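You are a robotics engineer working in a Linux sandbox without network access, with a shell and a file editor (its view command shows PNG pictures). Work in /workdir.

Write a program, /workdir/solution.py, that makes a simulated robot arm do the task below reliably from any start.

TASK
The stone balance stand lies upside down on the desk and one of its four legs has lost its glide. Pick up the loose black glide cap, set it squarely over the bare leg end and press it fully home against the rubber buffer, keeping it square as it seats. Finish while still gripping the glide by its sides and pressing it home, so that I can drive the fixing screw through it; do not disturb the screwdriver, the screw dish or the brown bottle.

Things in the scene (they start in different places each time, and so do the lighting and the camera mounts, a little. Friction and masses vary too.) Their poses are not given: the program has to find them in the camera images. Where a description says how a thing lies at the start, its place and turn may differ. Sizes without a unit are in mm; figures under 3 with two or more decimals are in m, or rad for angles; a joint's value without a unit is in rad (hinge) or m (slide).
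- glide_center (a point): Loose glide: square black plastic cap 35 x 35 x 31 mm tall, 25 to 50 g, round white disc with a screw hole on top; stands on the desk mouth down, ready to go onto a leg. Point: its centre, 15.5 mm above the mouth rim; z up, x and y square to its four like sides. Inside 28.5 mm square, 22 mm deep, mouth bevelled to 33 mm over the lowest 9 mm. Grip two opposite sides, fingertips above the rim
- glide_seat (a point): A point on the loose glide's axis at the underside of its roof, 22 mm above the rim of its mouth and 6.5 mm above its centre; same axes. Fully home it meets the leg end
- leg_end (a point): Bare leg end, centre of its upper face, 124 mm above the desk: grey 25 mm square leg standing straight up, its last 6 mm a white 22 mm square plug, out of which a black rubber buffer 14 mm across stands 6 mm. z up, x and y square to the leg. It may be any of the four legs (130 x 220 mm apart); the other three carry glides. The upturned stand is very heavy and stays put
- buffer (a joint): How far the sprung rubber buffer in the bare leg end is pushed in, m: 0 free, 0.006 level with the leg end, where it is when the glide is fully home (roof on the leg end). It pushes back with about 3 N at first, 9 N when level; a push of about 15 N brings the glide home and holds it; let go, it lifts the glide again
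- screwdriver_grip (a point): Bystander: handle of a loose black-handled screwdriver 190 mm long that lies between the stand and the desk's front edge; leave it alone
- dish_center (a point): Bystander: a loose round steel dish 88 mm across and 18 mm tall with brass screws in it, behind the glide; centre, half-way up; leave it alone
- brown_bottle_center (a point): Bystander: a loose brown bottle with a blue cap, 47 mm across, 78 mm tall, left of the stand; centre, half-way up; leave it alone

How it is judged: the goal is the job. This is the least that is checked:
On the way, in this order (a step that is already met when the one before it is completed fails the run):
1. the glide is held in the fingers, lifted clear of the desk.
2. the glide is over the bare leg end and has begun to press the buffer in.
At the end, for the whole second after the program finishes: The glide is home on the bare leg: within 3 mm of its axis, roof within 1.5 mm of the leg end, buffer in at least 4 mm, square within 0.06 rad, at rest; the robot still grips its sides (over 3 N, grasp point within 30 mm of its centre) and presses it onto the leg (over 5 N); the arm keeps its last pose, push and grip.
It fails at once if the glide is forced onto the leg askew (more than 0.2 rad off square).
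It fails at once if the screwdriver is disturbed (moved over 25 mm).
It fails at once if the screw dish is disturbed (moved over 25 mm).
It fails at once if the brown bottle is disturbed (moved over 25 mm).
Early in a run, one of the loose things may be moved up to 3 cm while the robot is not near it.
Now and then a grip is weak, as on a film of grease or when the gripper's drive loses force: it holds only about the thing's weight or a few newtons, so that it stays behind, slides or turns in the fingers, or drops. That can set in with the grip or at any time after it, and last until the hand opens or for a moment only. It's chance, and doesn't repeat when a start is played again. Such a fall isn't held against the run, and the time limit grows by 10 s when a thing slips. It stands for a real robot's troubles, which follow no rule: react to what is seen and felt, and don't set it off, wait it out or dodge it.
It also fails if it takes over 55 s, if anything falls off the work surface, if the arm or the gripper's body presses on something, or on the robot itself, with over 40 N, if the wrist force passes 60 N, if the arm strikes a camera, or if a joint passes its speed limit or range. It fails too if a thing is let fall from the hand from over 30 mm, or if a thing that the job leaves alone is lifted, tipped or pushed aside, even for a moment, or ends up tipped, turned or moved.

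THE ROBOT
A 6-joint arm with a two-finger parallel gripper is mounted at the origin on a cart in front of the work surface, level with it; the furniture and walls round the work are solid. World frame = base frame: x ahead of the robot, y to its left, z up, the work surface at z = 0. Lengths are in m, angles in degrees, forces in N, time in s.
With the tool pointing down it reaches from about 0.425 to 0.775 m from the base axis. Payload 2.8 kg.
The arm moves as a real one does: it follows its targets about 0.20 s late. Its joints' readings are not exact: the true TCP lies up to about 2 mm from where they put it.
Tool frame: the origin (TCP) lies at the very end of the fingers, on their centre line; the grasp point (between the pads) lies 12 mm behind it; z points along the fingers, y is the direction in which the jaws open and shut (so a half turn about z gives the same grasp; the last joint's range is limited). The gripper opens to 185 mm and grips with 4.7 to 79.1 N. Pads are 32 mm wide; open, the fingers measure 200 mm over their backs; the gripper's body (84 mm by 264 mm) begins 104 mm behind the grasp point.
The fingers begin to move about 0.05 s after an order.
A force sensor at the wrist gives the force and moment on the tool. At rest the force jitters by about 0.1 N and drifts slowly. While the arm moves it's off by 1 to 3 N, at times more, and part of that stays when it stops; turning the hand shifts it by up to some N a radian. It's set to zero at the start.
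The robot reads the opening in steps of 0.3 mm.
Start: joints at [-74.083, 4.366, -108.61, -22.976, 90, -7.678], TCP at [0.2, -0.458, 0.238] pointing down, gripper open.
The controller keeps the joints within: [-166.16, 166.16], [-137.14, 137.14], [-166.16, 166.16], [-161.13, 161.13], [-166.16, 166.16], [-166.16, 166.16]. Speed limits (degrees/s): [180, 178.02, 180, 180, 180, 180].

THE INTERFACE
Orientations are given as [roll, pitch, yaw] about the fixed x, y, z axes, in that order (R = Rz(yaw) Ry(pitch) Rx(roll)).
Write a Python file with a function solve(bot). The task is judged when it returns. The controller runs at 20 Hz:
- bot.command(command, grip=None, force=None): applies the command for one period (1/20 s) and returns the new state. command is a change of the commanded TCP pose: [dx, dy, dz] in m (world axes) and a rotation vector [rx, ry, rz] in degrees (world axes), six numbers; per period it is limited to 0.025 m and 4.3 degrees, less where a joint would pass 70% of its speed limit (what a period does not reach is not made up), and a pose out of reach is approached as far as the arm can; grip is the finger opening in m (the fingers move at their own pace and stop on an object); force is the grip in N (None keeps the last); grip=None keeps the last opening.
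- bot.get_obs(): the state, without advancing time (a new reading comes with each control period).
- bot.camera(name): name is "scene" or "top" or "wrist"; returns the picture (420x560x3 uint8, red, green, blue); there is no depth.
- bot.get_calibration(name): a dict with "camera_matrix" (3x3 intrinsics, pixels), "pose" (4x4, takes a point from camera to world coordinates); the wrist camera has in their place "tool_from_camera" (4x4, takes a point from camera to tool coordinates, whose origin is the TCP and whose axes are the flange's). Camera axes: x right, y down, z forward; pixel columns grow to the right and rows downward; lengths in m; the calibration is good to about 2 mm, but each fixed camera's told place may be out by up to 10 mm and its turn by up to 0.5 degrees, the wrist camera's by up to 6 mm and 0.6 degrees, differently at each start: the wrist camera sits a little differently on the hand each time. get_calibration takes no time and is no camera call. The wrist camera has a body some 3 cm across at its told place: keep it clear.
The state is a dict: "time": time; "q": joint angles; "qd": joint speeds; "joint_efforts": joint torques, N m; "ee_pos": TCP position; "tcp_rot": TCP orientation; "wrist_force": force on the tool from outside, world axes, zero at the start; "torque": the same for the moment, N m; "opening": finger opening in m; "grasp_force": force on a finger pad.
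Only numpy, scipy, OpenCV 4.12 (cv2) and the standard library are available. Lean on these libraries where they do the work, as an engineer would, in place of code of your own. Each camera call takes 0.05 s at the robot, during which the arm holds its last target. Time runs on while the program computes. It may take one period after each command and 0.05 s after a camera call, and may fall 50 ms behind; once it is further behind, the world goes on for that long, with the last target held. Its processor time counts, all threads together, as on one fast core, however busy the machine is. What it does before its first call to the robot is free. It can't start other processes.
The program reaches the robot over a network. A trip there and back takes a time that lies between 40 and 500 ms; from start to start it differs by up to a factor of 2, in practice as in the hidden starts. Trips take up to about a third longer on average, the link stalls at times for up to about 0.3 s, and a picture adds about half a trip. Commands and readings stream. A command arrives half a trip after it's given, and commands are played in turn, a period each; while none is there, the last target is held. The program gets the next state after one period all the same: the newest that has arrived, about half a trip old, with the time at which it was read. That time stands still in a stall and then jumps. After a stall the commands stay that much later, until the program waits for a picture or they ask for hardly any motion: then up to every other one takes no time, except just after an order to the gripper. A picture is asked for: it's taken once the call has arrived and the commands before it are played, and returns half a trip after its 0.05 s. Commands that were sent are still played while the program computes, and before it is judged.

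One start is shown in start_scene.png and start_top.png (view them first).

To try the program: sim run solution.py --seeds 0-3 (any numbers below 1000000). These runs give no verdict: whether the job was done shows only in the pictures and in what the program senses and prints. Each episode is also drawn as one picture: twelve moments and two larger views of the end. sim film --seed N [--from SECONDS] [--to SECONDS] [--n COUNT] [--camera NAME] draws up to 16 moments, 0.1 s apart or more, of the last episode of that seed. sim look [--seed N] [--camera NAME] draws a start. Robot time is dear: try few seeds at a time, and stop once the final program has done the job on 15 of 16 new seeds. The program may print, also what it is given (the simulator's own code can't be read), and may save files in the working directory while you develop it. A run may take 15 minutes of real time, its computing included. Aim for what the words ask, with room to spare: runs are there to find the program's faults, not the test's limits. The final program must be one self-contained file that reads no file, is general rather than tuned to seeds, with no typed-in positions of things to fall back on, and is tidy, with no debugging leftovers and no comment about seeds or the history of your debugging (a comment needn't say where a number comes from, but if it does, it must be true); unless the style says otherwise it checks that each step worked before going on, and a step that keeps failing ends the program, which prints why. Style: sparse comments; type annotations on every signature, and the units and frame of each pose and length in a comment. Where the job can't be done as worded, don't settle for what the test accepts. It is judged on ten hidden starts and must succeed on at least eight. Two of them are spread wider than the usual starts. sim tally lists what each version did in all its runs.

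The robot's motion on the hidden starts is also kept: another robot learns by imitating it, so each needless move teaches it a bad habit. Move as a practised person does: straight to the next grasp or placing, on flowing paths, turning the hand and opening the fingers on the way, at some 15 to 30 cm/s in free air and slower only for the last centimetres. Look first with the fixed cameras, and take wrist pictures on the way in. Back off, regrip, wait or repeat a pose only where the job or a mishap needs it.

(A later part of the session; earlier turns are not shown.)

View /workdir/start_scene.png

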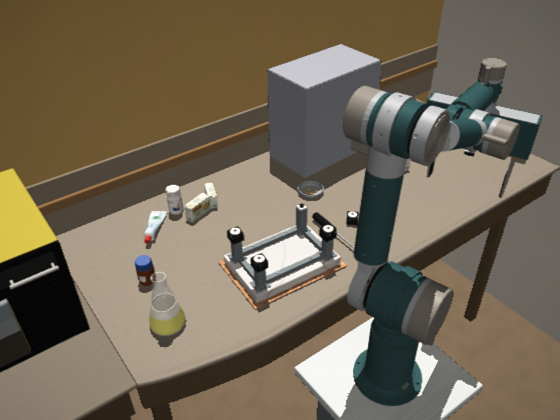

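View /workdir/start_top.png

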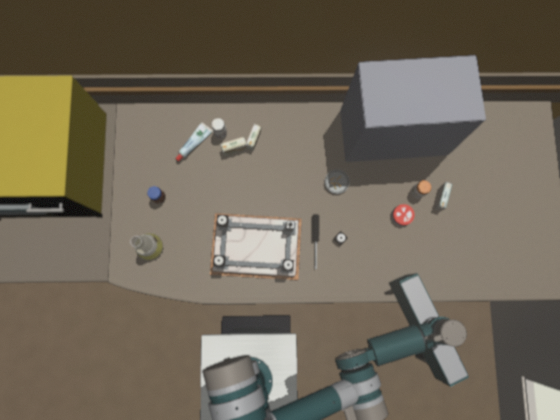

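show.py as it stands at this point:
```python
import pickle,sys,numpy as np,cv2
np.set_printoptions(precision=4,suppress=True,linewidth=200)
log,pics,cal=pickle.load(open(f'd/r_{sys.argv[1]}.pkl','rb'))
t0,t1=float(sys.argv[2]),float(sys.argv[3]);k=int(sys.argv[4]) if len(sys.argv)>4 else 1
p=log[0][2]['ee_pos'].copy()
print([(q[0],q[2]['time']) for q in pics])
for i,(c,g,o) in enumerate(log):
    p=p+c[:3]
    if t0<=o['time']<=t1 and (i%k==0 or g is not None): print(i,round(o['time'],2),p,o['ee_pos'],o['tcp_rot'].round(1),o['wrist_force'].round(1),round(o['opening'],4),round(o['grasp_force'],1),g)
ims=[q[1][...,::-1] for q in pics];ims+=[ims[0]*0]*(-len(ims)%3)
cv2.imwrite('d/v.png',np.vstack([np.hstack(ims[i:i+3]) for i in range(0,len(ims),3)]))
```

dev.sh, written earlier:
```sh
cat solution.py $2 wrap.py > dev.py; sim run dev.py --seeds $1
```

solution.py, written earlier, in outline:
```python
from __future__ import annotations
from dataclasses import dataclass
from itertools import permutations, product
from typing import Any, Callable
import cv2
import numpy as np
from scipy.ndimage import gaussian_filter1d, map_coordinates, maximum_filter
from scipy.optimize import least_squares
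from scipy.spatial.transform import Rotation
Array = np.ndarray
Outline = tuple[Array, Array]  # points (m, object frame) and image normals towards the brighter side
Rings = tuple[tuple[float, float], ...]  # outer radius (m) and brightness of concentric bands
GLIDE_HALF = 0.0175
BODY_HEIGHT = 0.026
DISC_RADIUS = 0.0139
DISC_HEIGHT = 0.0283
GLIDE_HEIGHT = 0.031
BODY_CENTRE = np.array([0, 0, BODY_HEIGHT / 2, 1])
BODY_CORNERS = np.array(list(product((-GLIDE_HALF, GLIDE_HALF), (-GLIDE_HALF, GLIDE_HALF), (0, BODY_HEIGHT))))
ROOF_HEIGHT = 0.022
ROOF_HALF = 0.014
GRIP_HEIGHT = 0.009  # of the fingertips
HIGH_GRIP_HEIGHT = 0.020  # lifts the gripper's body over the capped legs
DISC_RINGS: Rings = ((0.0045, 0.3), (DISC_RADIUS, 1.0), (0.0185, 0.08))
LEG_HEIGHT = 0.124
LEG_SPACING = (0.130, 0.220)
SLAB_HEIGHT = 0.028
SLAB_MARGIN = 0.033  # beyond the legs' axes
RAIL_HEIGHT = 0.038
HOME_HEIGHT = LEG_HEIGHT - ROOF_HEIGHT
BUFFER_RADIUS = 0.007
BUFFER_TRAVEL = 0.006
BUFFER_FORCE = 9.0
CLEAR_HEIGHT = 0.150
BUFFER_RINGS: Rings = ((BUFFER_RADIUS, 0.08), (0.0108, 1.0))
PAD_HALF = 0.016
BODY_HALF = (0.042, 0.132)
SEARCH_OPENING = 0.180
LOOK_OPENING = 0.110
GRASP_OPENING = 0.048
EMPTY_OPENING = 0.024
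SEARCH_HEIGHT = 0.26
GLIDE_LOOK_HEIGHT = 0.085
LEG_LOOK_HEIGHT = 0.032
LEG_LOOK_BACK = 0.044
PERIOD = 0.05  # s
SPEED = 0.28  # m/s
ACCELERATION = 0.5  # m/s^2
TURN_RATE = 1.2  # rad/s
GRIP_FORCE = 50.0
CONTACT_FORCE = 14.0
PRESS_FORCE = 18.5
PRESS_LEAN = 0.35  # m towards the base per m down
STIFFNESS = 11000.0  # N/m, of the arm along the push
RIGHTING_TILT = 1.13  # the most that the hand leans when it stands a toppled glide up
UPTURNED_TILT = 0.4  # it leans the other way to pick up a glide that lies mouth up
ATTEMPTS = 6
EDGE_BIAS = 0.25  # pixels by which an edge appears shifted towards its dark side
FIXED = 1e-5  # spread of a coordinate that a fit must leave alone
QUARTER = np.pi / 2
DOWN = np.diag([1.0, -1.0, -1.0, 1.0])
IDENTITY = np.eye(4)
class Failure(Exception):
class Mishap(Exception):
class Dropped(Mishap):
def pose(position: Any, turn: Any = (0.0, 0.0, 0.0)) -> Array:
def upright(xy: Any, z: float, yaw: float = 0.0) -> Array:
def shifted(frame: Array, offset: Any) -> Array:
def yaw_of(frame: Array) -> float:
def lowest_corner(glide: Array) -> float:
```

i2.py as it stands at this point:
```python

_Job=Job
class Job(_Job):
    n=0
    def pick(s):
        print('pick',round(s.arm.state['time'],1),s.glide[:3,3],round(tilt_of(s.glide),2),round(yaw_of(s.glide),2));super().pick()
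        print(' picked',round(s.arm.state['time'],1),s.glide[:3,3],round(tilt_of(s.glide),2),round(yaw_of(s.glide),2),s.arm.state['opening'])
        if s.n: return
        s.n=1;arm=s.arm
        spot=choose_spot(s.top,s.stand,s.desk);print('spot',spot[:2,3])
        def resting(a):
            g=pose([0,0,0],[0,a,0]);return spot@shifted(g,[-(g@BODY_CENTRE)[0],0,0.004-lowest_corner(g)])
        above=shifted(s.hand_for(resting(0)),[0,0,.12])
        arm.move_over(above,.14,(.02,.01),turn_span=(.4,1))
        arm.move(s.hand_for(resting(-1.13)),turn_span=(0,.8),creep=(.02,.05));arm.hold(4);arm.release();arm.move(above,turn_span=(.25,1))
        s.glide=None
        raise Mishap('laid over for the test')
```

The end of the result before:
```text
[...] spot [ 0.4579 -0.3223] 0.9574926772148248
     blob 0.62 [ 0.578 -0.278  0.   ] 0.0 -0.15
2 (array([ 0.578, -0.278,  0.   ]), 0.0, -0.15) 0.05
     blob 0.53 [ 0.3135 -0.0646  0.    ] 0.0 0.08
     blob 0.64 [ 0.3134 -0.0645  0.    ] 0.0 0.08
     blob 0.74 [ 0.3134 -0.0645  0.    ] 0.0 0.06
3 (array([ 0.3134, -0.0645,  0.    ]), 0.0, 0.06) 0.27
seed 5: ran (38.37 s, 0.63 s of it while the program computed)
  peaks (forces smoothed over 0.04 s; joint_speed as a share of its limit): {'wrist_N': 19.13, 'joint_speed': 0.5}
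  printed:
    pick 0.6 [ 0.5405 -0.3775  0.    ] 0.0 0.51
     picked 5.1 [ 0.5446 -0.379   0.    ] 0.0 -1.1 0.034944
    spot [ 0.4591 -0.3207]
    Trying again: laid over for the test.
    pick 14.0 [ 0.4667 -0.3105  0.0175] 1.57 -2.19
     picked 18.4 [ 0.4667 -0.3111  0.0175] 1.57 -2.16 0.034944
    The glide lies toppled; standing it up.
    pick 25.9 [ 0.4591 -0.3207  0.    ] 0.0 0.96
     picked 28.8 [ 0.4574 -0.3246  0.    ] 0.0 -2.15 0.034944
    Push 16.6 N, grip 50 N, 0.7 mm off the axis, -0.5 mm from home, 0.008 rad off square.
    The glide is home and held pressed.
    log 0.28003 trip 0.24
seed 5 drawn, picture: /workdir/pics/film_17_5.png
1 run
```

```bash
cd /workdir; sed 's/if s.n: return/if s.n>1: return/; s/s.n=1;arm=s.arm/s.n+=1;arm=s.arm;p0=-QUARTER*(s.n-1);s.held=s.held@pose([0,0,0],[0,0,np.pi*(s.n-1)])/; s/resting(0)/resting(p0)/; s/resting(-1.13)/resting(p0-1.13)/; s/        s.glide=None/        s.glide=resting(p0-QUARTER);s.glide[2,3]-=.004/' i2.py > i3.py; sh dev.sh 6 i3.py
printf "$(cat inj.py)\n" 0.16 > i1.py; sh dev.sh 8,9,10 i1.py
cat > i4.py <<'E'

_Job=Job
class Job(_Job):
    n=0
    def carry(s):
        s.n+=1;arm=s.arm;b=arm.bot;orig=b.command;st={'k':0};K={1:4,2:32}.get(s.n)
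        def cmd(c,grip=None,force=None):
            st['k']+=1
            if st['k']==K: print('weak',arm.target[:3,3]);b.command=orig;return orig(c,force=4.7)
            return orig(c,grip=grip,force=force)
        b.command=cmd
        return super().carry()
E
sh dev.sh 7 i4.py
```

```text
seed 6: ran (46.93 s, 0.55 s of it while the program computed)
  peaks (forces smoothed over 0.04 s; joint_speed as a share of its limit): {'wrist_N': 20.39, 'joint_speed': 0.5}
  printed:
    pick 0.4 [ 0.6201 -0.255   0.    ] 0.0 1.11
     picked 5.1 [ 0.6183 -0.2523 -0.    ] 0.0 -0.47 0.034944
    spot [ 0.5609 -0.2642]
    Trying again: laid over for the test.
    pick 11.3 [ 0.5664 -0.2524  0.0175] 1.57 1.13
     picked 14.2 [ 0.5648 -0.2574  0.0175] 1.57 -2.01 0.034944
    spot [ 0.5609 -0.2642]
    Trying again: laid over for the test.
    pick 19.4 [ 0.5609 -0.2642  0.031 ] 3.14 1.13
     picked 22.6 [ 0.5563 -0.2717  0.031 ] 3.14 0.74 0.034944
    The glide lies toppled; standing it up.
    pick 27.7 [ 0.5554 -0.2759  0.0175] 1.57 1.13
     picked 30.5 [ 0.5549 -0.2764  0.0175] 1.57 1.12 0.034944
    The glide lies toppled; standing it up.
    pick 35.3 [ 0.5609 -0.2642  0.    ] 0.0 1.13
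     picked 38.0 [ 0.5603 -0.2671 -0.    ] 0.0 1.15 0.034944
    Push 18.7 N, grip 50 N, 1.5 mm off the axis, -0.0 mm from home, 0.010 rad off square.
    The glide is home and held pressed.
    log 0.28604 trip 0.16
seed 6 drawn, picture: /workdir/pics/film_18_6.png
1 run
seed 8: ran (28.92 s, 0.33 s of it while the program computed)
  peaks (forces smoothed over 0.04 s; joint_speed as a share of its limit): {'wrist_N': 19.8, 'joint_speed': 0.37}
  printed:
    pick 0.5 [ 0.4803 -0.3303  0.    ] 0.0 0.31
     picked 4.8 [ 0.4966 -0.3224 -0.    ] 0.0 -1.29 0.034944
    inject [ 0.5154 -0.0318  0.1648]
    Trying again: the glide slipped out of the fingers.
    pick 9.2 [0.4961 0.0519 0.028 ] 0.0 0.58
     picked 13.8 [0.4966 0.0548 0.028 ] 0.0 -1.0 0.034944
    Taking a fresh grip on the leg.
    Push 16.9 N, grip 50 N, 1.6 mm off the axis, -0.0 mm from home, 0.013 rad off square.
    The glide is home and held pressed.
    log 0.27881 trip 0.18
seed 9: ran (36.37 s, 0.58 s of it while the program computed)
  peaks (forces smoothed over 0.04 s; joint_speed as a share of its limit): {'wrist_N': 20.18, 'joint_speed': 0.51}
  printed:
    pick 0.4 [ 0.6212 -0.3612  0.    ] 0.0 0.54
     picked 6.0 [ 0.6305 -0.3577 -0.    ] 0.0 0.53 0.034944
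    inject [ 0.5216 -0.063   0.1649]
    Trying again: the glide slipped out of the fingers.
    pick 10.3 [ 0.3737 -0.0683  0.0175] 1.57 -1.74
     picked 14.7 [ 0.372  -0.069   0.0175] 1.57 -1.7 0.034944
    The glide lies toppled; standing it up.
    pick 23.6 [ 0.4695 -0.3053  0.    ] 0.0 0.99
     picked 27.2 [ 0.4657 -0.3083  0.    ] 0.0 -0.58 0.034944
    The seated glide is not seen clearly; going by force and depth alone.
    Push 18.1 N, grip 50 N, 1.5 mm off the axis, -0.5 mm from home, 0.007 rad off square.
    The glide is home and held pressed.
    log 0.28016 trip 0.17
seed 10: ran (29.75 s, 0.33 s of it while the program computed)
  peaks (forces smoothed over 0.04 s; joint_speed as a share of its limit): {'wrist_N': 19.61, 'joint_speed': 0.53}
  printed:
    pick 0.6 [ 0.4081 -0.2937  0.    ] 0.0 1.35
     picked 4.8 [ 0.4089 -0.3001 -0.    ] 0.0 -0.21 0.034944
    inject [ 0.3891 -0.0571  0.1647]
    Trying again: the glide slipped out of the fingers.
    pick 9.2 [ 0.3765 -0.0193  0.    ] 0.0 0.14
     picked 13.6 [ 0.3749 -0.0196  0.    ] 0.0 0.14 0.034944
    Trying again: the grip is weak.
    pick 16.2 [ 0.3749 -0.0196  0.    ] 0.0 0.14
     picked 20.3 [ 0.376  -0.0199  0.    ] 0.0 0.13 0.034944
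    Taking a fresh grip on the leg.
    Push 18.3 N, grip 50 N, 1.0 mm off the axis, -0.0 mm from home, 0.005 rad off square.
    The glide is home and held pressed.
    log 0.29294 trip 0.23
seed 8 drawn, picture: /workdir/pics/film_21_8.png
seed 9 drawn, picture: /workdir/pics/film_21_9.png
seed 10 drawn, picture: /workdir/pics/film_21_10.png
3 run
seed 7: ran (30.81 s, 0.14 s of it while the program computed)
  peaks (forces smoothed over 0.04 s; joint_speed as a share of its limit): {'wrist_N': 19.74, 'joint_speed': 0.2}
  printed:
    weak [ 0.5221 -0.4265  0.0135]
    Trying again: the grip is weak.
    Trying again: the grip is weak.
    weak [ 0.5238 -0.4277  0.0104]
    Push 14.5 N, grip 50 N, 1.3 mm off the axis, -0.1 mm from home, 0.009 rad off square.
    Taking a fresh grip on the leg.
    Push 16.9 N, grip 50 N, 1.7 mm off the axis, -0.1 mm from home, 0.007 rad off square.
    The glide is home and held pressed.
    log 0.30166 trip 0.24
seed 7 drawn, picture: /workdir/pics/film_22_7.png
1 run
```

```bash
cd /workdir; python3 show.py 0.30166 4.6 16 4 | cut -c1-130; python3 show.py 0.30166 20 26 3 | cut -c1-130;python3 show.py 0.28016 0 0
```

View /workdir/d/v.png

```text
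[('wrist', 0.2583), ('top', 0.6167), ('wrist', 3.425), ('wrist', 8.6417), ('wrist', 13.6333), ('wrist', 18.9583), ('wrist', 23.716
71 4.72 [ 0.522  -0.4256  0.0074] [ 0.5224 -0.4258  0.0111] [-180.     0.1  -34.6] [-0.6  0.6 -0. ] 0.048 0.0 0.0
72 4.78 [ 0.522  -0.4256  0.0074] [ 0.5223 -0.4259  0.0099] [-180.     0.1  -34.6] [-1.   0.8 -0.2] 0.048 0.0 None
76 4.97 [ 0.522  -0.4256  0.0074] [ 0.5224 -0.4263  0.0089] [-180.     0.   -34.6] [-0.7  0.7  0.2] 0.0449 0.0 None
80 5.17 [ 0.522  -0.4256  0.0094] [ 0.5224 -0.4264  0.0088] [-180.     0.   -34.6] [-1.1  1.   1.9] 0.0349 50.0 None
84 5.38 [ 0.5219 -0.4248  0.0268] [ 0.5224 -0.4264  0.0086] [-180.     0.   -34.6] [-1.   0.4  0.5] 0.0349 6.7 None
88 5.58 [ 0.5219 -0.4248  0.0268] [ 0.5216 -0.4256  0.009 ] [-180.     0.2  -34.6] [-0.9  0.9 -1.9] 0.0349 4.7 None
92 5.78 [ 0.5219 -0.4248  0.0268] [ 0.5212 -0.4252  0.0226] [-180.     0.2  -34.6] [-1.2  0.8  0.5] 0.0349 4.7 None
96 5.97 [ 0.522  -0.4252  0.0257] [ 0.5207 -0.4246  0.0258] [-180.     0.2  -34.6] [-0.9  0.6 -0.6] 0.0349 4.7 None
100 6.17 [ 0.522  -0.4256  0.0153] [ 0.5209 -0.4249  0.0263] [-180.     0.2  -34.6] [-0.9  1.  -0.6] 0.0349 4.7 None
104 6.38 [ 0.5221 -0.4256  0.0075] [ 0.5217 -0.4256  0.0269] [-180.     0.1  -34.6] [-1.1  1.  -0.2] 0.0349 4.7 None
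108 6.58 [ 0.5221 -0.4256  0.0072] [ 0.5226 -0.4266  0.0177] [180.   -0.  -34.6] [-0.8  0.7 -0.5] 0.0349 4.7 None
111 6.72 [ 0.5221 -0.4256  0.0072] [ 0.5228 -0.4268  0.0111] [-180.     0.   -34.6] [-0.9  0.7 -1. ] 0.0349 4.7 0.048
112 6.78 [ 0.5221 -0.4256  0.0072] [ 0.5229 -0.4269  0.0102] [180.    0.  -34.6] [-0.9  0.5 -0.7] 0.0349 4.7 None
116 6.97 [ 0.5221 -0.4256  0.0072] [ 0.5233 -0.4273  0.0097] [180.   -0.1 -34.6] [-0.8  0.6  0.5] 0.0378 0.0 None
119 7.12 [ 0.5221 -0.4256  0.0076] [ 0.5228 -0.4267  0.0089] [180.   -0.  -34.6] [-0.8  0.7  0.1] 0.0474 0.0 0.11
120 7.17 [ 0.5221 -0.4256  0.0086] [ 0.5226 -0.4266  0.0086] [-180.     0.   -34.6] [-0.7  0.9  0.2] 0.0477 0.0 None
124 7.38 [ 0.5221 -0.4256  0.0245] [ 0.5223 -0.4263  0.0082] [-180.     0.1  -34.5] [-0.8  0.9  0.2] 0.0512 0.0 None
128 7.58 [ 0.522  -0.4256  0.0569] [ 0.522  -0.4259  0.0086] [-180.     0.1  -34.5] [-0.6  0.8 -0.6] 0.0852 0.0 None
132 7.78 [ 0.522  -0.4256  0.0791] [ 0.5198 -0.4238  0.0237] [-179.9    0.6  -34.5] [-0.5  1.2 -1.3] 0.1092 0.0 None
136 7.97 [ 0.522  -0.4256  0.0834] [ 0.5211 -0.425   0.0552] [-180.     0.3  -34.5] [-1.   0.6  1.4] 0.1101 0.0 None
140 8.18 [ 0.522  -0.4256  0.0834] [ 0.5218 -0.4257  0.0769] [-180.     0.1  -34.5] [-1.2  0.9  0.2] 0.1101 0.0 None
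143 8.69 [ 0.5221 -0.4256  0.0831] [ 0.522  -0.4259  0.0837] [-180.     0.1  -34.5] [-0.8  0.6 -0.1] 0.1101 0.0 0.048
144 8.74 [ 0.5221 -0.4257  0.082 ] [ 0.522  -0.426   0.0838] [-180.     0.1  -34.5] [-0.7  0.7 -0.3] 0.1101 0.0 None
148 8.94 [ 0.5229 -0.4266  0.0662] [ 0.5221 -0.4261  0.0841] [-180.     0.1  -34.5] [-0.8  0.7 -0.1] 0.107 0.0 None
152 9.14 [ 0.5234 -0.4271  0.0368] [ 0.5227 -0.4266  0.0841] [180.   -0.1 -34.5] [-0.5  0.9  0.5] 0.0727 0.0 None
156 9.34 [ 0.5234 -0.4271  0.0199] [ 0.5253 -0.4293  0.0688] [179.9  -0.5 -34.6] [-0.2  0.4  0.4] 0.0487 0.0 None
160 9.54 [ 0.5234 -0.4271  0.0099] [ 0.5243 -0.4282  0.0399] [180.   -0.1 -34.6] [-0.4  1.1 -0.7] 0.048 0.0 None
164 9.74 [ 0.5234 -0.4271  0.0089] [ 0.5238 -0.4279  0.0219] [180.   -0.1 -34.7] [-0.8  0.7 -0.3] 0.048 0.0 None
167 9.89 [ 0.5234 -0.4271  0.0089] [ 0.5236 -0.4276  0.0138] [180.   -0.1 -34.7] [-0.5  0.8 -0.4] 0.048 0.0 0.0
168 9.94 [ 0.5234 -0.4271  0.0089] [ 0.5236 -0.4275  0.0122] [180.   -0.  -34.7] [-0.7  0.6 -0.2] 0.048 0.0 None
172 10.14 [ 0.5234 -0.4271  0.0089] [ 0.5237 -0.4277  0.0105] [180.   -0.1 -34.7] [-0.9  0.9  0. ] 0.0449 0.0 None
176 10.34 [ 0.5234 -0.427   0.0108] [ 0.5238 -0.4278  0.0103] [180.   -0.1 -34.7] [-1.3  1.3  2. ] 0.0349 50.0 None
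180 10.54 [ 0.5233 -0.4269  0.0171] [ 0.5238 -0.4277  0.0101] [180.   -0.1 -34.7] [-0.9  0.6  0.3] 0.0349 3.1 None
184 10.74 [ 0.5233 -0.4269  0.0171] [ 0.5232 -0.4271  0.0104] [-180.     0.   -34.7] [-1.   0.9 -0.9] 0.0349 3.0 None
188 10.94 [ 0.5233 -0.4269  0.0171] [ 0.5231 -0.427   0.0158] [-180.     0.   -34.7] [-0.5  0.7 -0.2] 0.0349 3.0 None
192 11.14 [ 0.5239 -0.4274  0.0125] [ 0.5229 -0.4269  0.0168] [-180.     0.   -34.7] [-0.5  0.8 -0.7] 0.0349 3.0 None
196 11.33 [ 0.5239 -0.4274  0.0103] [ 0.5229 -0.4269  0.017 ] [-180.     0.   -34.7] [-0.6  0.6 -0.2] 0.0349 3.0 None
200 11.37 [ 0.5239 -0.4274  0.0103] [ 0.5229 -0.4269  0.017 ] [-180.     0.   -34.7] [-0.7  0.7 -0.2] 0.0349 3.0 None
201 11.37 [ 0.5239 -0.4274  0.0103] [ 0.5229 -0.4269  0.017 ] [-180.     0.   -34.7] [-0.7  0.7 -0.2] 0.0349 3.0 0.048
204 11.74 [ 0.5239 -0.4274  0.0103] [ 0.5238 -0.4277  0.0117] [180.   -0.1 -34.7] [-0.9  0.7  0.1] 0.0349 3.0 None
208 11.93 [ 0.5239 -0.4274  0.0103] [ 0.5239 -0.4278  0.0112] [180.   -0.2 -34.7] [-0.6  0.8 -0. ] 0.0381 0.0 None
211 12.09 [ 0.5239 -0.4274  0.0106] [ 0.5239 -0.4279  0.0111] [180.   -0.2 -34.7] [-0.7  0.7  0.1] 0.0477 0.0 0.11
212 12.14 [ 0.5239 -0.4274  0.0117] [ 0.5239 -0.4279  0.0111] [180.   -0.2 -34.7] [-0.8  0.8 -0.1] 0.0477 0.0 None
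216 12.34 [ 0.5239 -0.4274  0.0275] [ 0.5239 -0.4279  0.011 ] [180.   -0.2 -34.7] [-0.7  0.8 -0.1] 0.048 0.0 None
220 12.54 [ 0.5238 -0.4274  0.0596] [ 0.5239 -0.4279  0.011 ] [180.   -0.2 -34.7] [-0.8  0.7 -0.1] 0.0699 0.0 None
224 12.74 [ 0.5236 -0.4272  0.0811] [ 0.5227 -0.4267  0.018 ] [-180.     0.1  -34.7] [-0.5  0.9 -1.4] 0.1055 0.0 None
228 12.94 [ 0.5234 -0.4271  0.0849] [ 0.5241 -0.4281  0.0472] [180.   -0.2 -34.7] [-1.3  0.8  0.2] 0.1098 0.0 None
232 13.13 [ 0.5234 -0.4271  0.0849] [ 0.5247 -0.4286  0.0734] [179.9  -0.3 -34.7] [-1.1  0.5  0.9] 0.1101 0.0 None
235 13.69 [ 0.5233 -0.427   0.0845] [ 0.5234 -0.4274  0.0852] [180.   -0.  -34.7] [-0.8  0.6 -0.1] 0.1101 0.0 0.048
236 13.74 [ 0.5233 -0.427   0.0835] [ 0.5235 -0.4274  0.0853] [180.   -0.  -34.7] [-0.8  0.6 -0.2] 0.1101 0.0 None
240 13.94 [ 0.5229 -0.4268  0.0676] [ 0.5235 -0.4275  0.0855] [180.   -0.  -34.7] [-0.9  0.7 -0.2] 0.107 0.0 None
244 14.14 [ 0.5227 -0.4267  0.0379] [ 0.5243 -0.4282  0.086 ] [180.   -0.3 -34.7] [-1.1  0.9  0.8] 0.0727 0.0 None
248 14.34 [ 0.5227 -0.4267  0.0204] [ 0.525  -0.4289  0.0696] [179.9  -0.4 -34.7] [-0.8  0.5  0.1] 0.0487 0.0 None
252 14.54 [ 0.5227 -0.4267  0.0101] [ 0.5235 -0.4274  0.0406] [180.   -0.1 -34.7] [-0.7  0.7 -1. ] 0.048 0.0 None
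256 14.74 [ 0.5227 -0.4267  0.0089] [ 0.5232 -0.4272  0.0224] [180.   -0.1 -34.6] [-1.1  0.7 -0.4] 0.048 0.0 None
259 14.89 [ 0.5227 -0.4267  0.0089] [ 0.5231 -0.427   0.0141] [180.   -0.  -34.6] [-0.7  0.8 -0.1] 0.048 0.0 0.0
260 14.94 [ 0.5227 -0.4267  0.0089] [ 0.523  -0.4269  0.0124] [180.   -0.  -34.6] [-0.7  0.6  0.1] 0.048 0.0 None
264 15.14 [ 0.5227 -0.4267  0.0089] [ 0.5232 -0.4271  0.0105] [180.   -0.1 -34.6] [-0.7  0.8 -0.2] 0.0449 0.0 None
268 15.34 [ 0.5227 -0.4267  0.0109] [ 0.5233 -0.4272  0.0104] [180.   -0.1 -34.6] [-1.1  1.   1.8] 0.0349 50.0 None
272 15.54 [ 0.5225 -0.4259  0.0283] [ 0.5233 -0.4273  0.0104] [180.   -0.1 -34.6] [-1.7  1.6  4.1] 0.0349 50.0 None
276 15.74 [ 0.5215 -0.4189  0.0651] [ 0.5232 -0.4273  0.0104] [180.   -0.1 -34.6] [0.1 0.2 1.4] 0.0349 50.0 None
280 15.94 [ 0.5177 -0.3934  0.1116] [ 0.5208 -0.4252  0.0216] [-179.9    0.3  -34.6] [-1.3  0.9 -1.4] 0.0349 50.0 None
[('wrist', 0.2583), ('top', 0.6167), ('wrist', 3.425), ('wrist', 8.6417), ('wrist', 13.6333), ('wrist', 18.9583), ('wrist', 23.716
354 20.01 [0.4802 0.1474 0.1328] [0.4763 0.1461 0.1542] [180.   -0.   12.4] [-1.9  0.8 -0.3] 0.0349 50.0 None
357 20.16 [0.4802 0.1474 0.1268] [0.482  0.1473 0.1469] [180.   -0.4  12.4] [-1.4  1.4  0.6] 0.0349 50.0 None
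360 20.31 [0.4802 0.1474 0.1208] [0.4814 0.1472 0.1389] [180.   -0.3  12.4] [-2.6  1.1 -0.4] 0.0349 50.0 None
363 20.46 [0.4802 0.1474 0.1149] [0.4809 0.1471 0.1321] [180.   -0.2  12.4] [-2.5  0.8 -0.7] 0.0349 50.0 None
366 20.61 [0.4802 0.1474 0.1119] [0.4807 0.147  0.1258] [180.   -0.2  12.4] [-2.2  0.8 -0.5] 0.0349 50.0 None
369 20.76 [0.4802 0.1474 0.1115] [0.4805 0.147  0.1196] [180.   -0.1  12.4] [-2.3  0.7 -0.4] 0.0349 50.0 None
372 20.9 [0.48   0.1474 0.1111] [0.4805 0.147  0.1152] [180.   -0.1  12.4] [-5.8  0.6  5.4] 0.0349 50.0 None
375 21.06 [0.48   0.1474 0.1109] [0.4805 0.147  0.1133] [180.   -0.2  12.4] [-7.6 -0.2  7.3] 0.0349 50.0 None
378 21.21 [0.48   0.1474 0.1109] [0.4805 0.147  0.1128] [180.   -0.2  12.4] [-7.8 -0.2  8. ] 0.0349 50.0 None
381 21.36 [0.4799 0.1473 0.1106] [0.4806 0.147  0.1125] [180.   -0.2  12.4] [-7.8 -0.2  8.2] 0.0349 50.0 None
384 21.51 [0.4798 0.1473 0.1103] [0.4806 0.147  0.1124] [180.   -0.2  12.4] [-7.8 -0.3  8.3] 0.0349 50.0 None
387 21.66 [0.4797 0.1473 0.1101] [0.4806 0.147  0.1123] [180.   -0.2  12.4] [-7.7 -0.   8.4] 0.0349 50.0 None
390 21.81 [0.4797 0.1473 0.1101] [0.4807 0.147  0.1123] [180.   -0.3  12.4] [-9.  -0.5 11.2] 0.0349 50.0 None
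393 21.96 [0.4797 0.1473 0.11  ] [0.4808 0.147  0.1123] [180.   -0.3  12.4] [-9.2 -0.5 12.4] 0.0349 50.0 None
396 22.11 [0.4796 0.1472 0.1098] [0.4808 0.147  0.1123] [180.   -0.3  12.4] [-9.9 -0.5 13.5] 0.0349 50.0 None
399 22.26 [0.4796 0.1472 0.1097] [0.4809 0.1471 0.1123] [180.   -0.4  12.4] [-8.2 -0.1 11.9] 0.0349 50.0 None
402 22.41 [0.4795 0.1472 0.1096] [0.481  0.1471 0.1123] [180.   -0.4  12.4] [-9.4 -0.5 13.2] 0.0349 50.0 None
405 22.56 [0.4795 0.1472 0.1095] [0.4811 0.1471 0.1123] [180.   -0.4  12.4] [-9.3 -0.4 14.3] 0.0349 50.0 None
408 22.71 [0.4795 0.1472 0.1095] [0.4811 0.1471 0.1123] [179.9  -0.4  12.4] [-9.1 -0.3 14.3] 0.0349 50.0 None
411 22.86 [0.4795 0.1472 0.1094] [0.4811 0.1471 0.1123] [179.9  -0.4  12.4] [-9.1 -0.3 14.3] 0.0349 50.0 None
414 23.01 [0.4794 0.1472 0.1093] [0.4811 0.1471 0.1123] [180.   -0.4  12.4] [-9.1 -0.4 14.2] 0.0349 50.0 None
417 23.16 [0.4794 0.1472 0.1092] [0.4812 0.1471 0.1123] [179.9  -0.5  12.4] [-10.1  -0.4  16.4] 0.0349 50.0 None
420 23.31 [0.4794 0.1472 0.1093] [0.4813 0.1471 0.1123] [179.9  -0.5  12.4] [-10.5  -0.5  16.7] 0.0349 50.0 None
423 23.82 [0.4794 0.1472 0.1096] [0.4814 0.1471 0.1123] [179.9  -0.5  12.4] [-8.9 -0.  14.4] 0.0349 50.0 None
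426 23.96 [0.4794 0.1472 0.1141] [0.4814 0.1471 0.1123] [179.9  -0.5  12.4] [-8.9 -0.1 14.4] 0.0349 50.0 None
429 24.12 [0.4794 0.1472 0.1163] [0.4814 0.1472 0.1123] [179.9  -0.5  12.4] [-8.7 -0.1 14.5] 0.0349 50.0 None
432 24.27 [0.4794 0.1472 0.1163] [0.4811 0.1471 0.1124] [180.   -0.4  12.4] [3.6 2.3 8.5] 0.0349 50.0 None
435 24.42 [0.4794 0.1472 0.1163] [0.4797 0.1468 0.1139] [180.   -0.2  12.4] [2.7 1.7 6.8] 0.0349 50.0 0.048
438 24.57 [0.4794 0.1472 0.1163] [0.4794 0.1468 0.1147] [180.   -0.2  12.4] [1.4 1.4 6. ] 0.0349 50.0 None
441 24.72 [0.4794 0.1472 0.1163] [0.4779 0.1466 0.1137] [180.    0.1  12.4] [-2.5  0.4 -0.3] 0.044 0.0 None
444 24.87 [0.4797 0.1475 0.1163] [0.4776 0.1465 0.1142] [180.    0.2  12.4] [-2.4  0.9 -0.1] 0.0477 0.0 None
447 25.02 [0.4798 0.1477 0.1163] [0.4789 0.1467 0.1161] [180.   -0.   12.4] [-2.2  0.6  0.1] 0.048 0.0 None
450 25.17 [0.4798 0.1477 0.1163] [0.4793 0.1468 0.1167] [180.   -0.1  12.4] [-2.5  0.9 -0.1] 0.048 0.0 None
451 25.22 [0.4798 0.1477 0.1163] [0.4795 0.1468 0.1168] [180.   -0.1  12.3] [-2.3  0.6 -0.1] 0.048 0.0 0.0
453 25.32 [0.4798 0.1477 0.1163] [0.4799 0.1469 0.1171] [180.   -0.1  12.3] [-2.2  0.8 -0.1] 0.048 0.0 None
456 25.47 [0.4798 0.1477 0.1163] [0.48   0.1469 0.1172] [180.   -0.1  12.2] [-2.2  0.9  0.1] 0.0449 0.0 None
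459 25.98 [0.4798 0.1477 0.1161] [0.4799 0.1472 0.1172] [180.   -0.   12.3] [-2.1  0.9 -0.2] 0.0349 50.0 None
[('wrist', 0.175), ('top', 0.425), ('wrist', 3.475), ('wrist', 10.325), ('wrist', 13.1), ('wrist', 25.7417), ('wrist', 30.2), ('wrist', 34.8917)]
```

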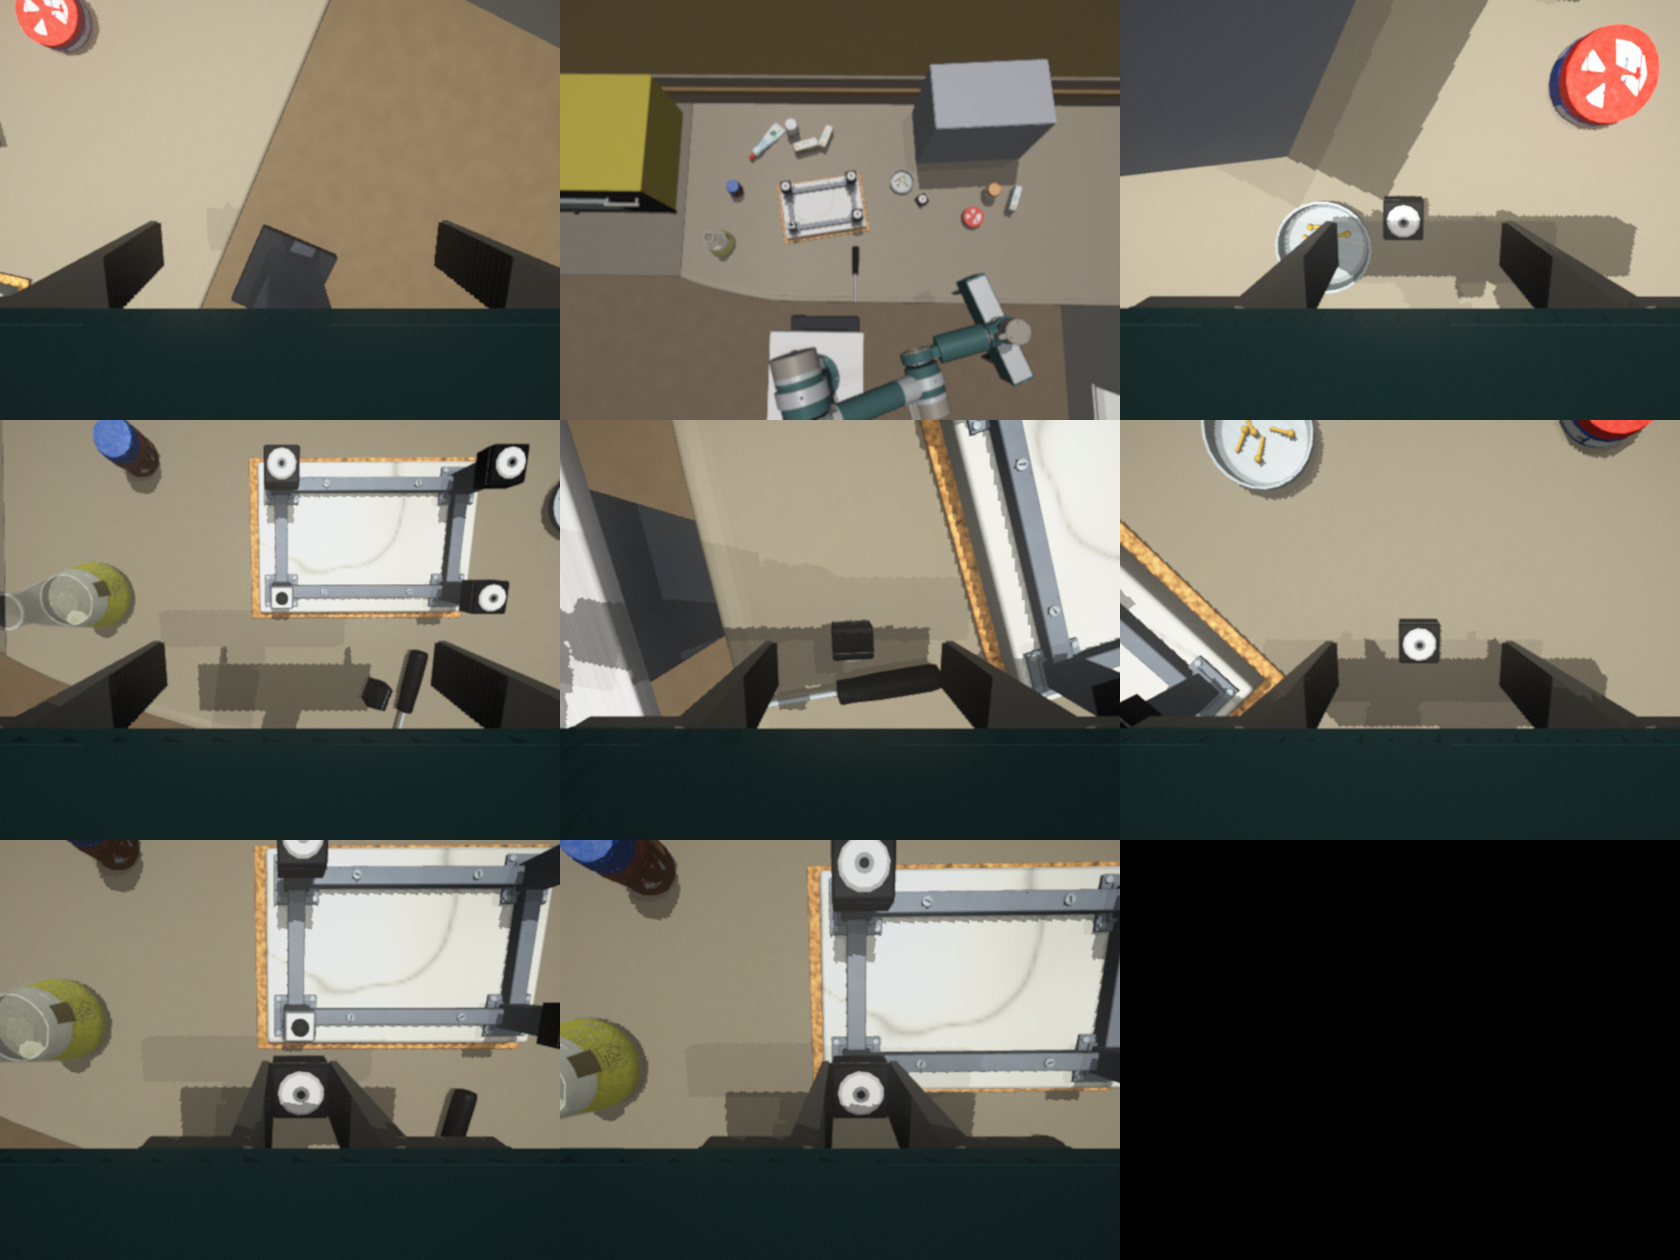

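```bash
cd /workdir; cat > t7.py <<'E'
from solution import *
import solution,pickle,sys,glob
np.set_printoptions(precision=4,suppress=True,linewidth=200)
tp=lambda s:pose(s["ee_pos"], Rotation.from_euler("xyz", s["tcp_rot"], degrees=True).as_rotvec())
of=solution.fit_outline;L=[]
def fo(*a):
    r=of(*a);L.append(r);return r
solution.fit_outline=fo
for f in sorted(glob.glob('d/r_*.pkl')):
    log,pics,cal=pickle.load(open(f,'rb'));L.clear()
    X=cal['wrist']['tool_from_camera']
    K=cal['wrist']['camera_matrix'];M=refine_mount(View(pics[0][1],K,X),pics[0][2]['opening']);d=np.linalg.solve(X,M)
    print(f,'mount',round(L[0][1],2),d[:3,3]*1000,turn_between(np.eye(4),d)*1000)
    for i,p in enumerate(pics):
        if p[0]=='wrist' and .033<p[2]['opening']<.037:
            L.clear();T=tp(p[2]);e=T@pose([0,0,.0095])@DOWN;g=measure_held(View(p[1],K,T@M),e)
            print('   ',i,g is not None,*[(round(a,2),(np.linalg.solve(e,q)[:3,3]*1000).round(1).tolist(),(turn_between(np.eye(4),np.linalg.solve(e,q))[1:]).round(3).tolist()) for q,a in L])
E
python3 t7.py
```

```text
d/r_0.27881.pkl mount 1.0 [ 1.5129 -0.4696  2.0921] [ 0.9485 -1.8382 -6.5306]
    5 True (1.0, [0.8, 0.1, 1.0], [-0.001, 0.004]) (1.0, [0.5, 0.1, 0.0], [-0.0, 0.003])
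    6 True (1.0, [0.1, 0.1, -0.6], [-0.003, -0.005]) (1.0, [0.2, 0.1, -0.0], [-0.0, -0.004])
    7 True (1.0, [0.2, 0.1, -0.4], [-0.005, -0.002]) (1.0, [0.2, 0.1, -0.0], [-0.0, -0.002])
d/r_0.28003.pkl mount 1.0 [-1.6729  5.7611 -0.1663] [-0.9877 -1.3094 -4.5299]
    6 True (1.0, [-0.6, -0.0, -1.0], [0.003, -0.008]) (0.97, [-0.2, 0.0, -0.0], [0.0, -0.009])
    7 True (0.98, [-0.1, -0.0, -0.4], [-0.008, -0.004]) (0.98, [-0.2, 0.0, -0.0], [-0.0, -0.003])
d/r_0.28016.pkl mount 1.0 [-2.4582  0.2485  2.7183] [-3.9923 -2.4181  0.1798]
    6 True (1.0, [-0.4, 0.1, 0.5], [-0.009, 0.005]) (1.0, [-0.7, 0.0, 0.0], [-0.0, 0.003])
    7 False (0.6, [5.6, 0.6, 8.6], [-0.13, -0.046])
d/r_0.28604.pkl mount 1.0 [-2.094   0.0129  5.2281] [1.8842 0.8289 4.1835]
    7 True (1.0, [-0.5, -0.0, -0.8], [0.004, -0.005]) (1.0, [-0.2, 0.0, -0.0], [0.0, -0.004])
    8 True (1.0, [-0.4, -0.0, -0.8], [-0.0, -0.001]) (1.0, [-0.1, 0.0, -0.0], [0.0, 0.001])
d/r_0.29112.pkl mount 0.96 [-0.1766 -2.6348 -0.8269] [ 1.2424 -6.3363 -4.2388]
d/r_0.29294.pkl mount 1.0 [ 3.0133 -1.249  -2.6295] [0.5693 3.4564 4.0008]
    6 True (1.0, [-2.5, 0.1, -12.2], [0.007, -0.006])
    7 True (1.0, [0.3, 0.1, -0.2], [-0.005, 0.001]) (1.0, [0.2, 0.1, -0.0], [-0.0, 0.001])
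    8 True (1.0, [0.2, 0.1, -0.1], [-0.002, 0.003]) (1.0, [0.2, 0.1, 0.0], [-0.0, 0.004])
d/r_0.30134.pkl mount 0.98 [ 3.146  -1.0877  1.3663] [1.9093 2.8682 2.7628]
    3 True (1.0, [-1.2, 0.2, -0.5], [-0.005, 0.003]) (1.0, [-1.1, 0.2, -0.0], [-0.0, 0.002])
    4 True (0.97, [-1.1, 0.2, -0.5], [-0.008, 0.011]) (0.97, [-1.1, 0.2, -0.0], [-0.0, 0.01])
d/r_0.30166.pkl mount 1.0 [1.0566 0.7381 2.5121] [ 2.1888 -0.1911  4.2334]
    5 True (1.0, [-0.8, 0.3, -2.0], [0.004, -0.001]) (1.0, [-0.1, 0.4, -0.0], [0.0, -0.003])
    6 True (1.0, [-0.8, 0.3, -1.8], [0.004, 0.001]) (0.98, [-0.1, 0.3, -0.0], [0.0, 0.008])
    7 True (1.0, [-1.6, 0.2, -0.9], [-0.001, 0.012]) (1.0, [-1.3, 0.3, -0.0], [0.0, 0.015])
    8 True (1.0, [-1.5, 0.2, -0.6], [0.0, 0.015]) (1.0, [-1.3, 0.3, -0.0], [0.0, 0.016])
d/r_0.30435.pkl mount 1.0 [-0.4708  3.6155 -3.0226] [1.1846 0.847  5.8054]
    6 True (1.0, [-0.1, 0.1, 0.0], [-0.003, -0.0]) (1.0, [-0.1, 0.1, 0.0], [-0.0, -0.001])
    7 True (1.0, [0.2, 0.1, 0.2], [-0.01, -0.001]) (0.98, [-0.1, 0.1, 0.0], [-0.0, 0.001])
d/r_0.30591.pkl mount 1.0 [-0.6373  1.099   3.6862] [2.     2.0943 2.3423]
    3 True (0.98, [-1.8, -0.0, -0.7], [0.001, 0.003]) (0.98, [-1.5, 0.0, -0.0], [0.0, 0.002])
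    4 True (1.0, [-1.7, -0.0, -0.6], [-0.0, -0.003]) (1.0, [-1.5, 0.0, -0.0], [0.0, -0.002])
```

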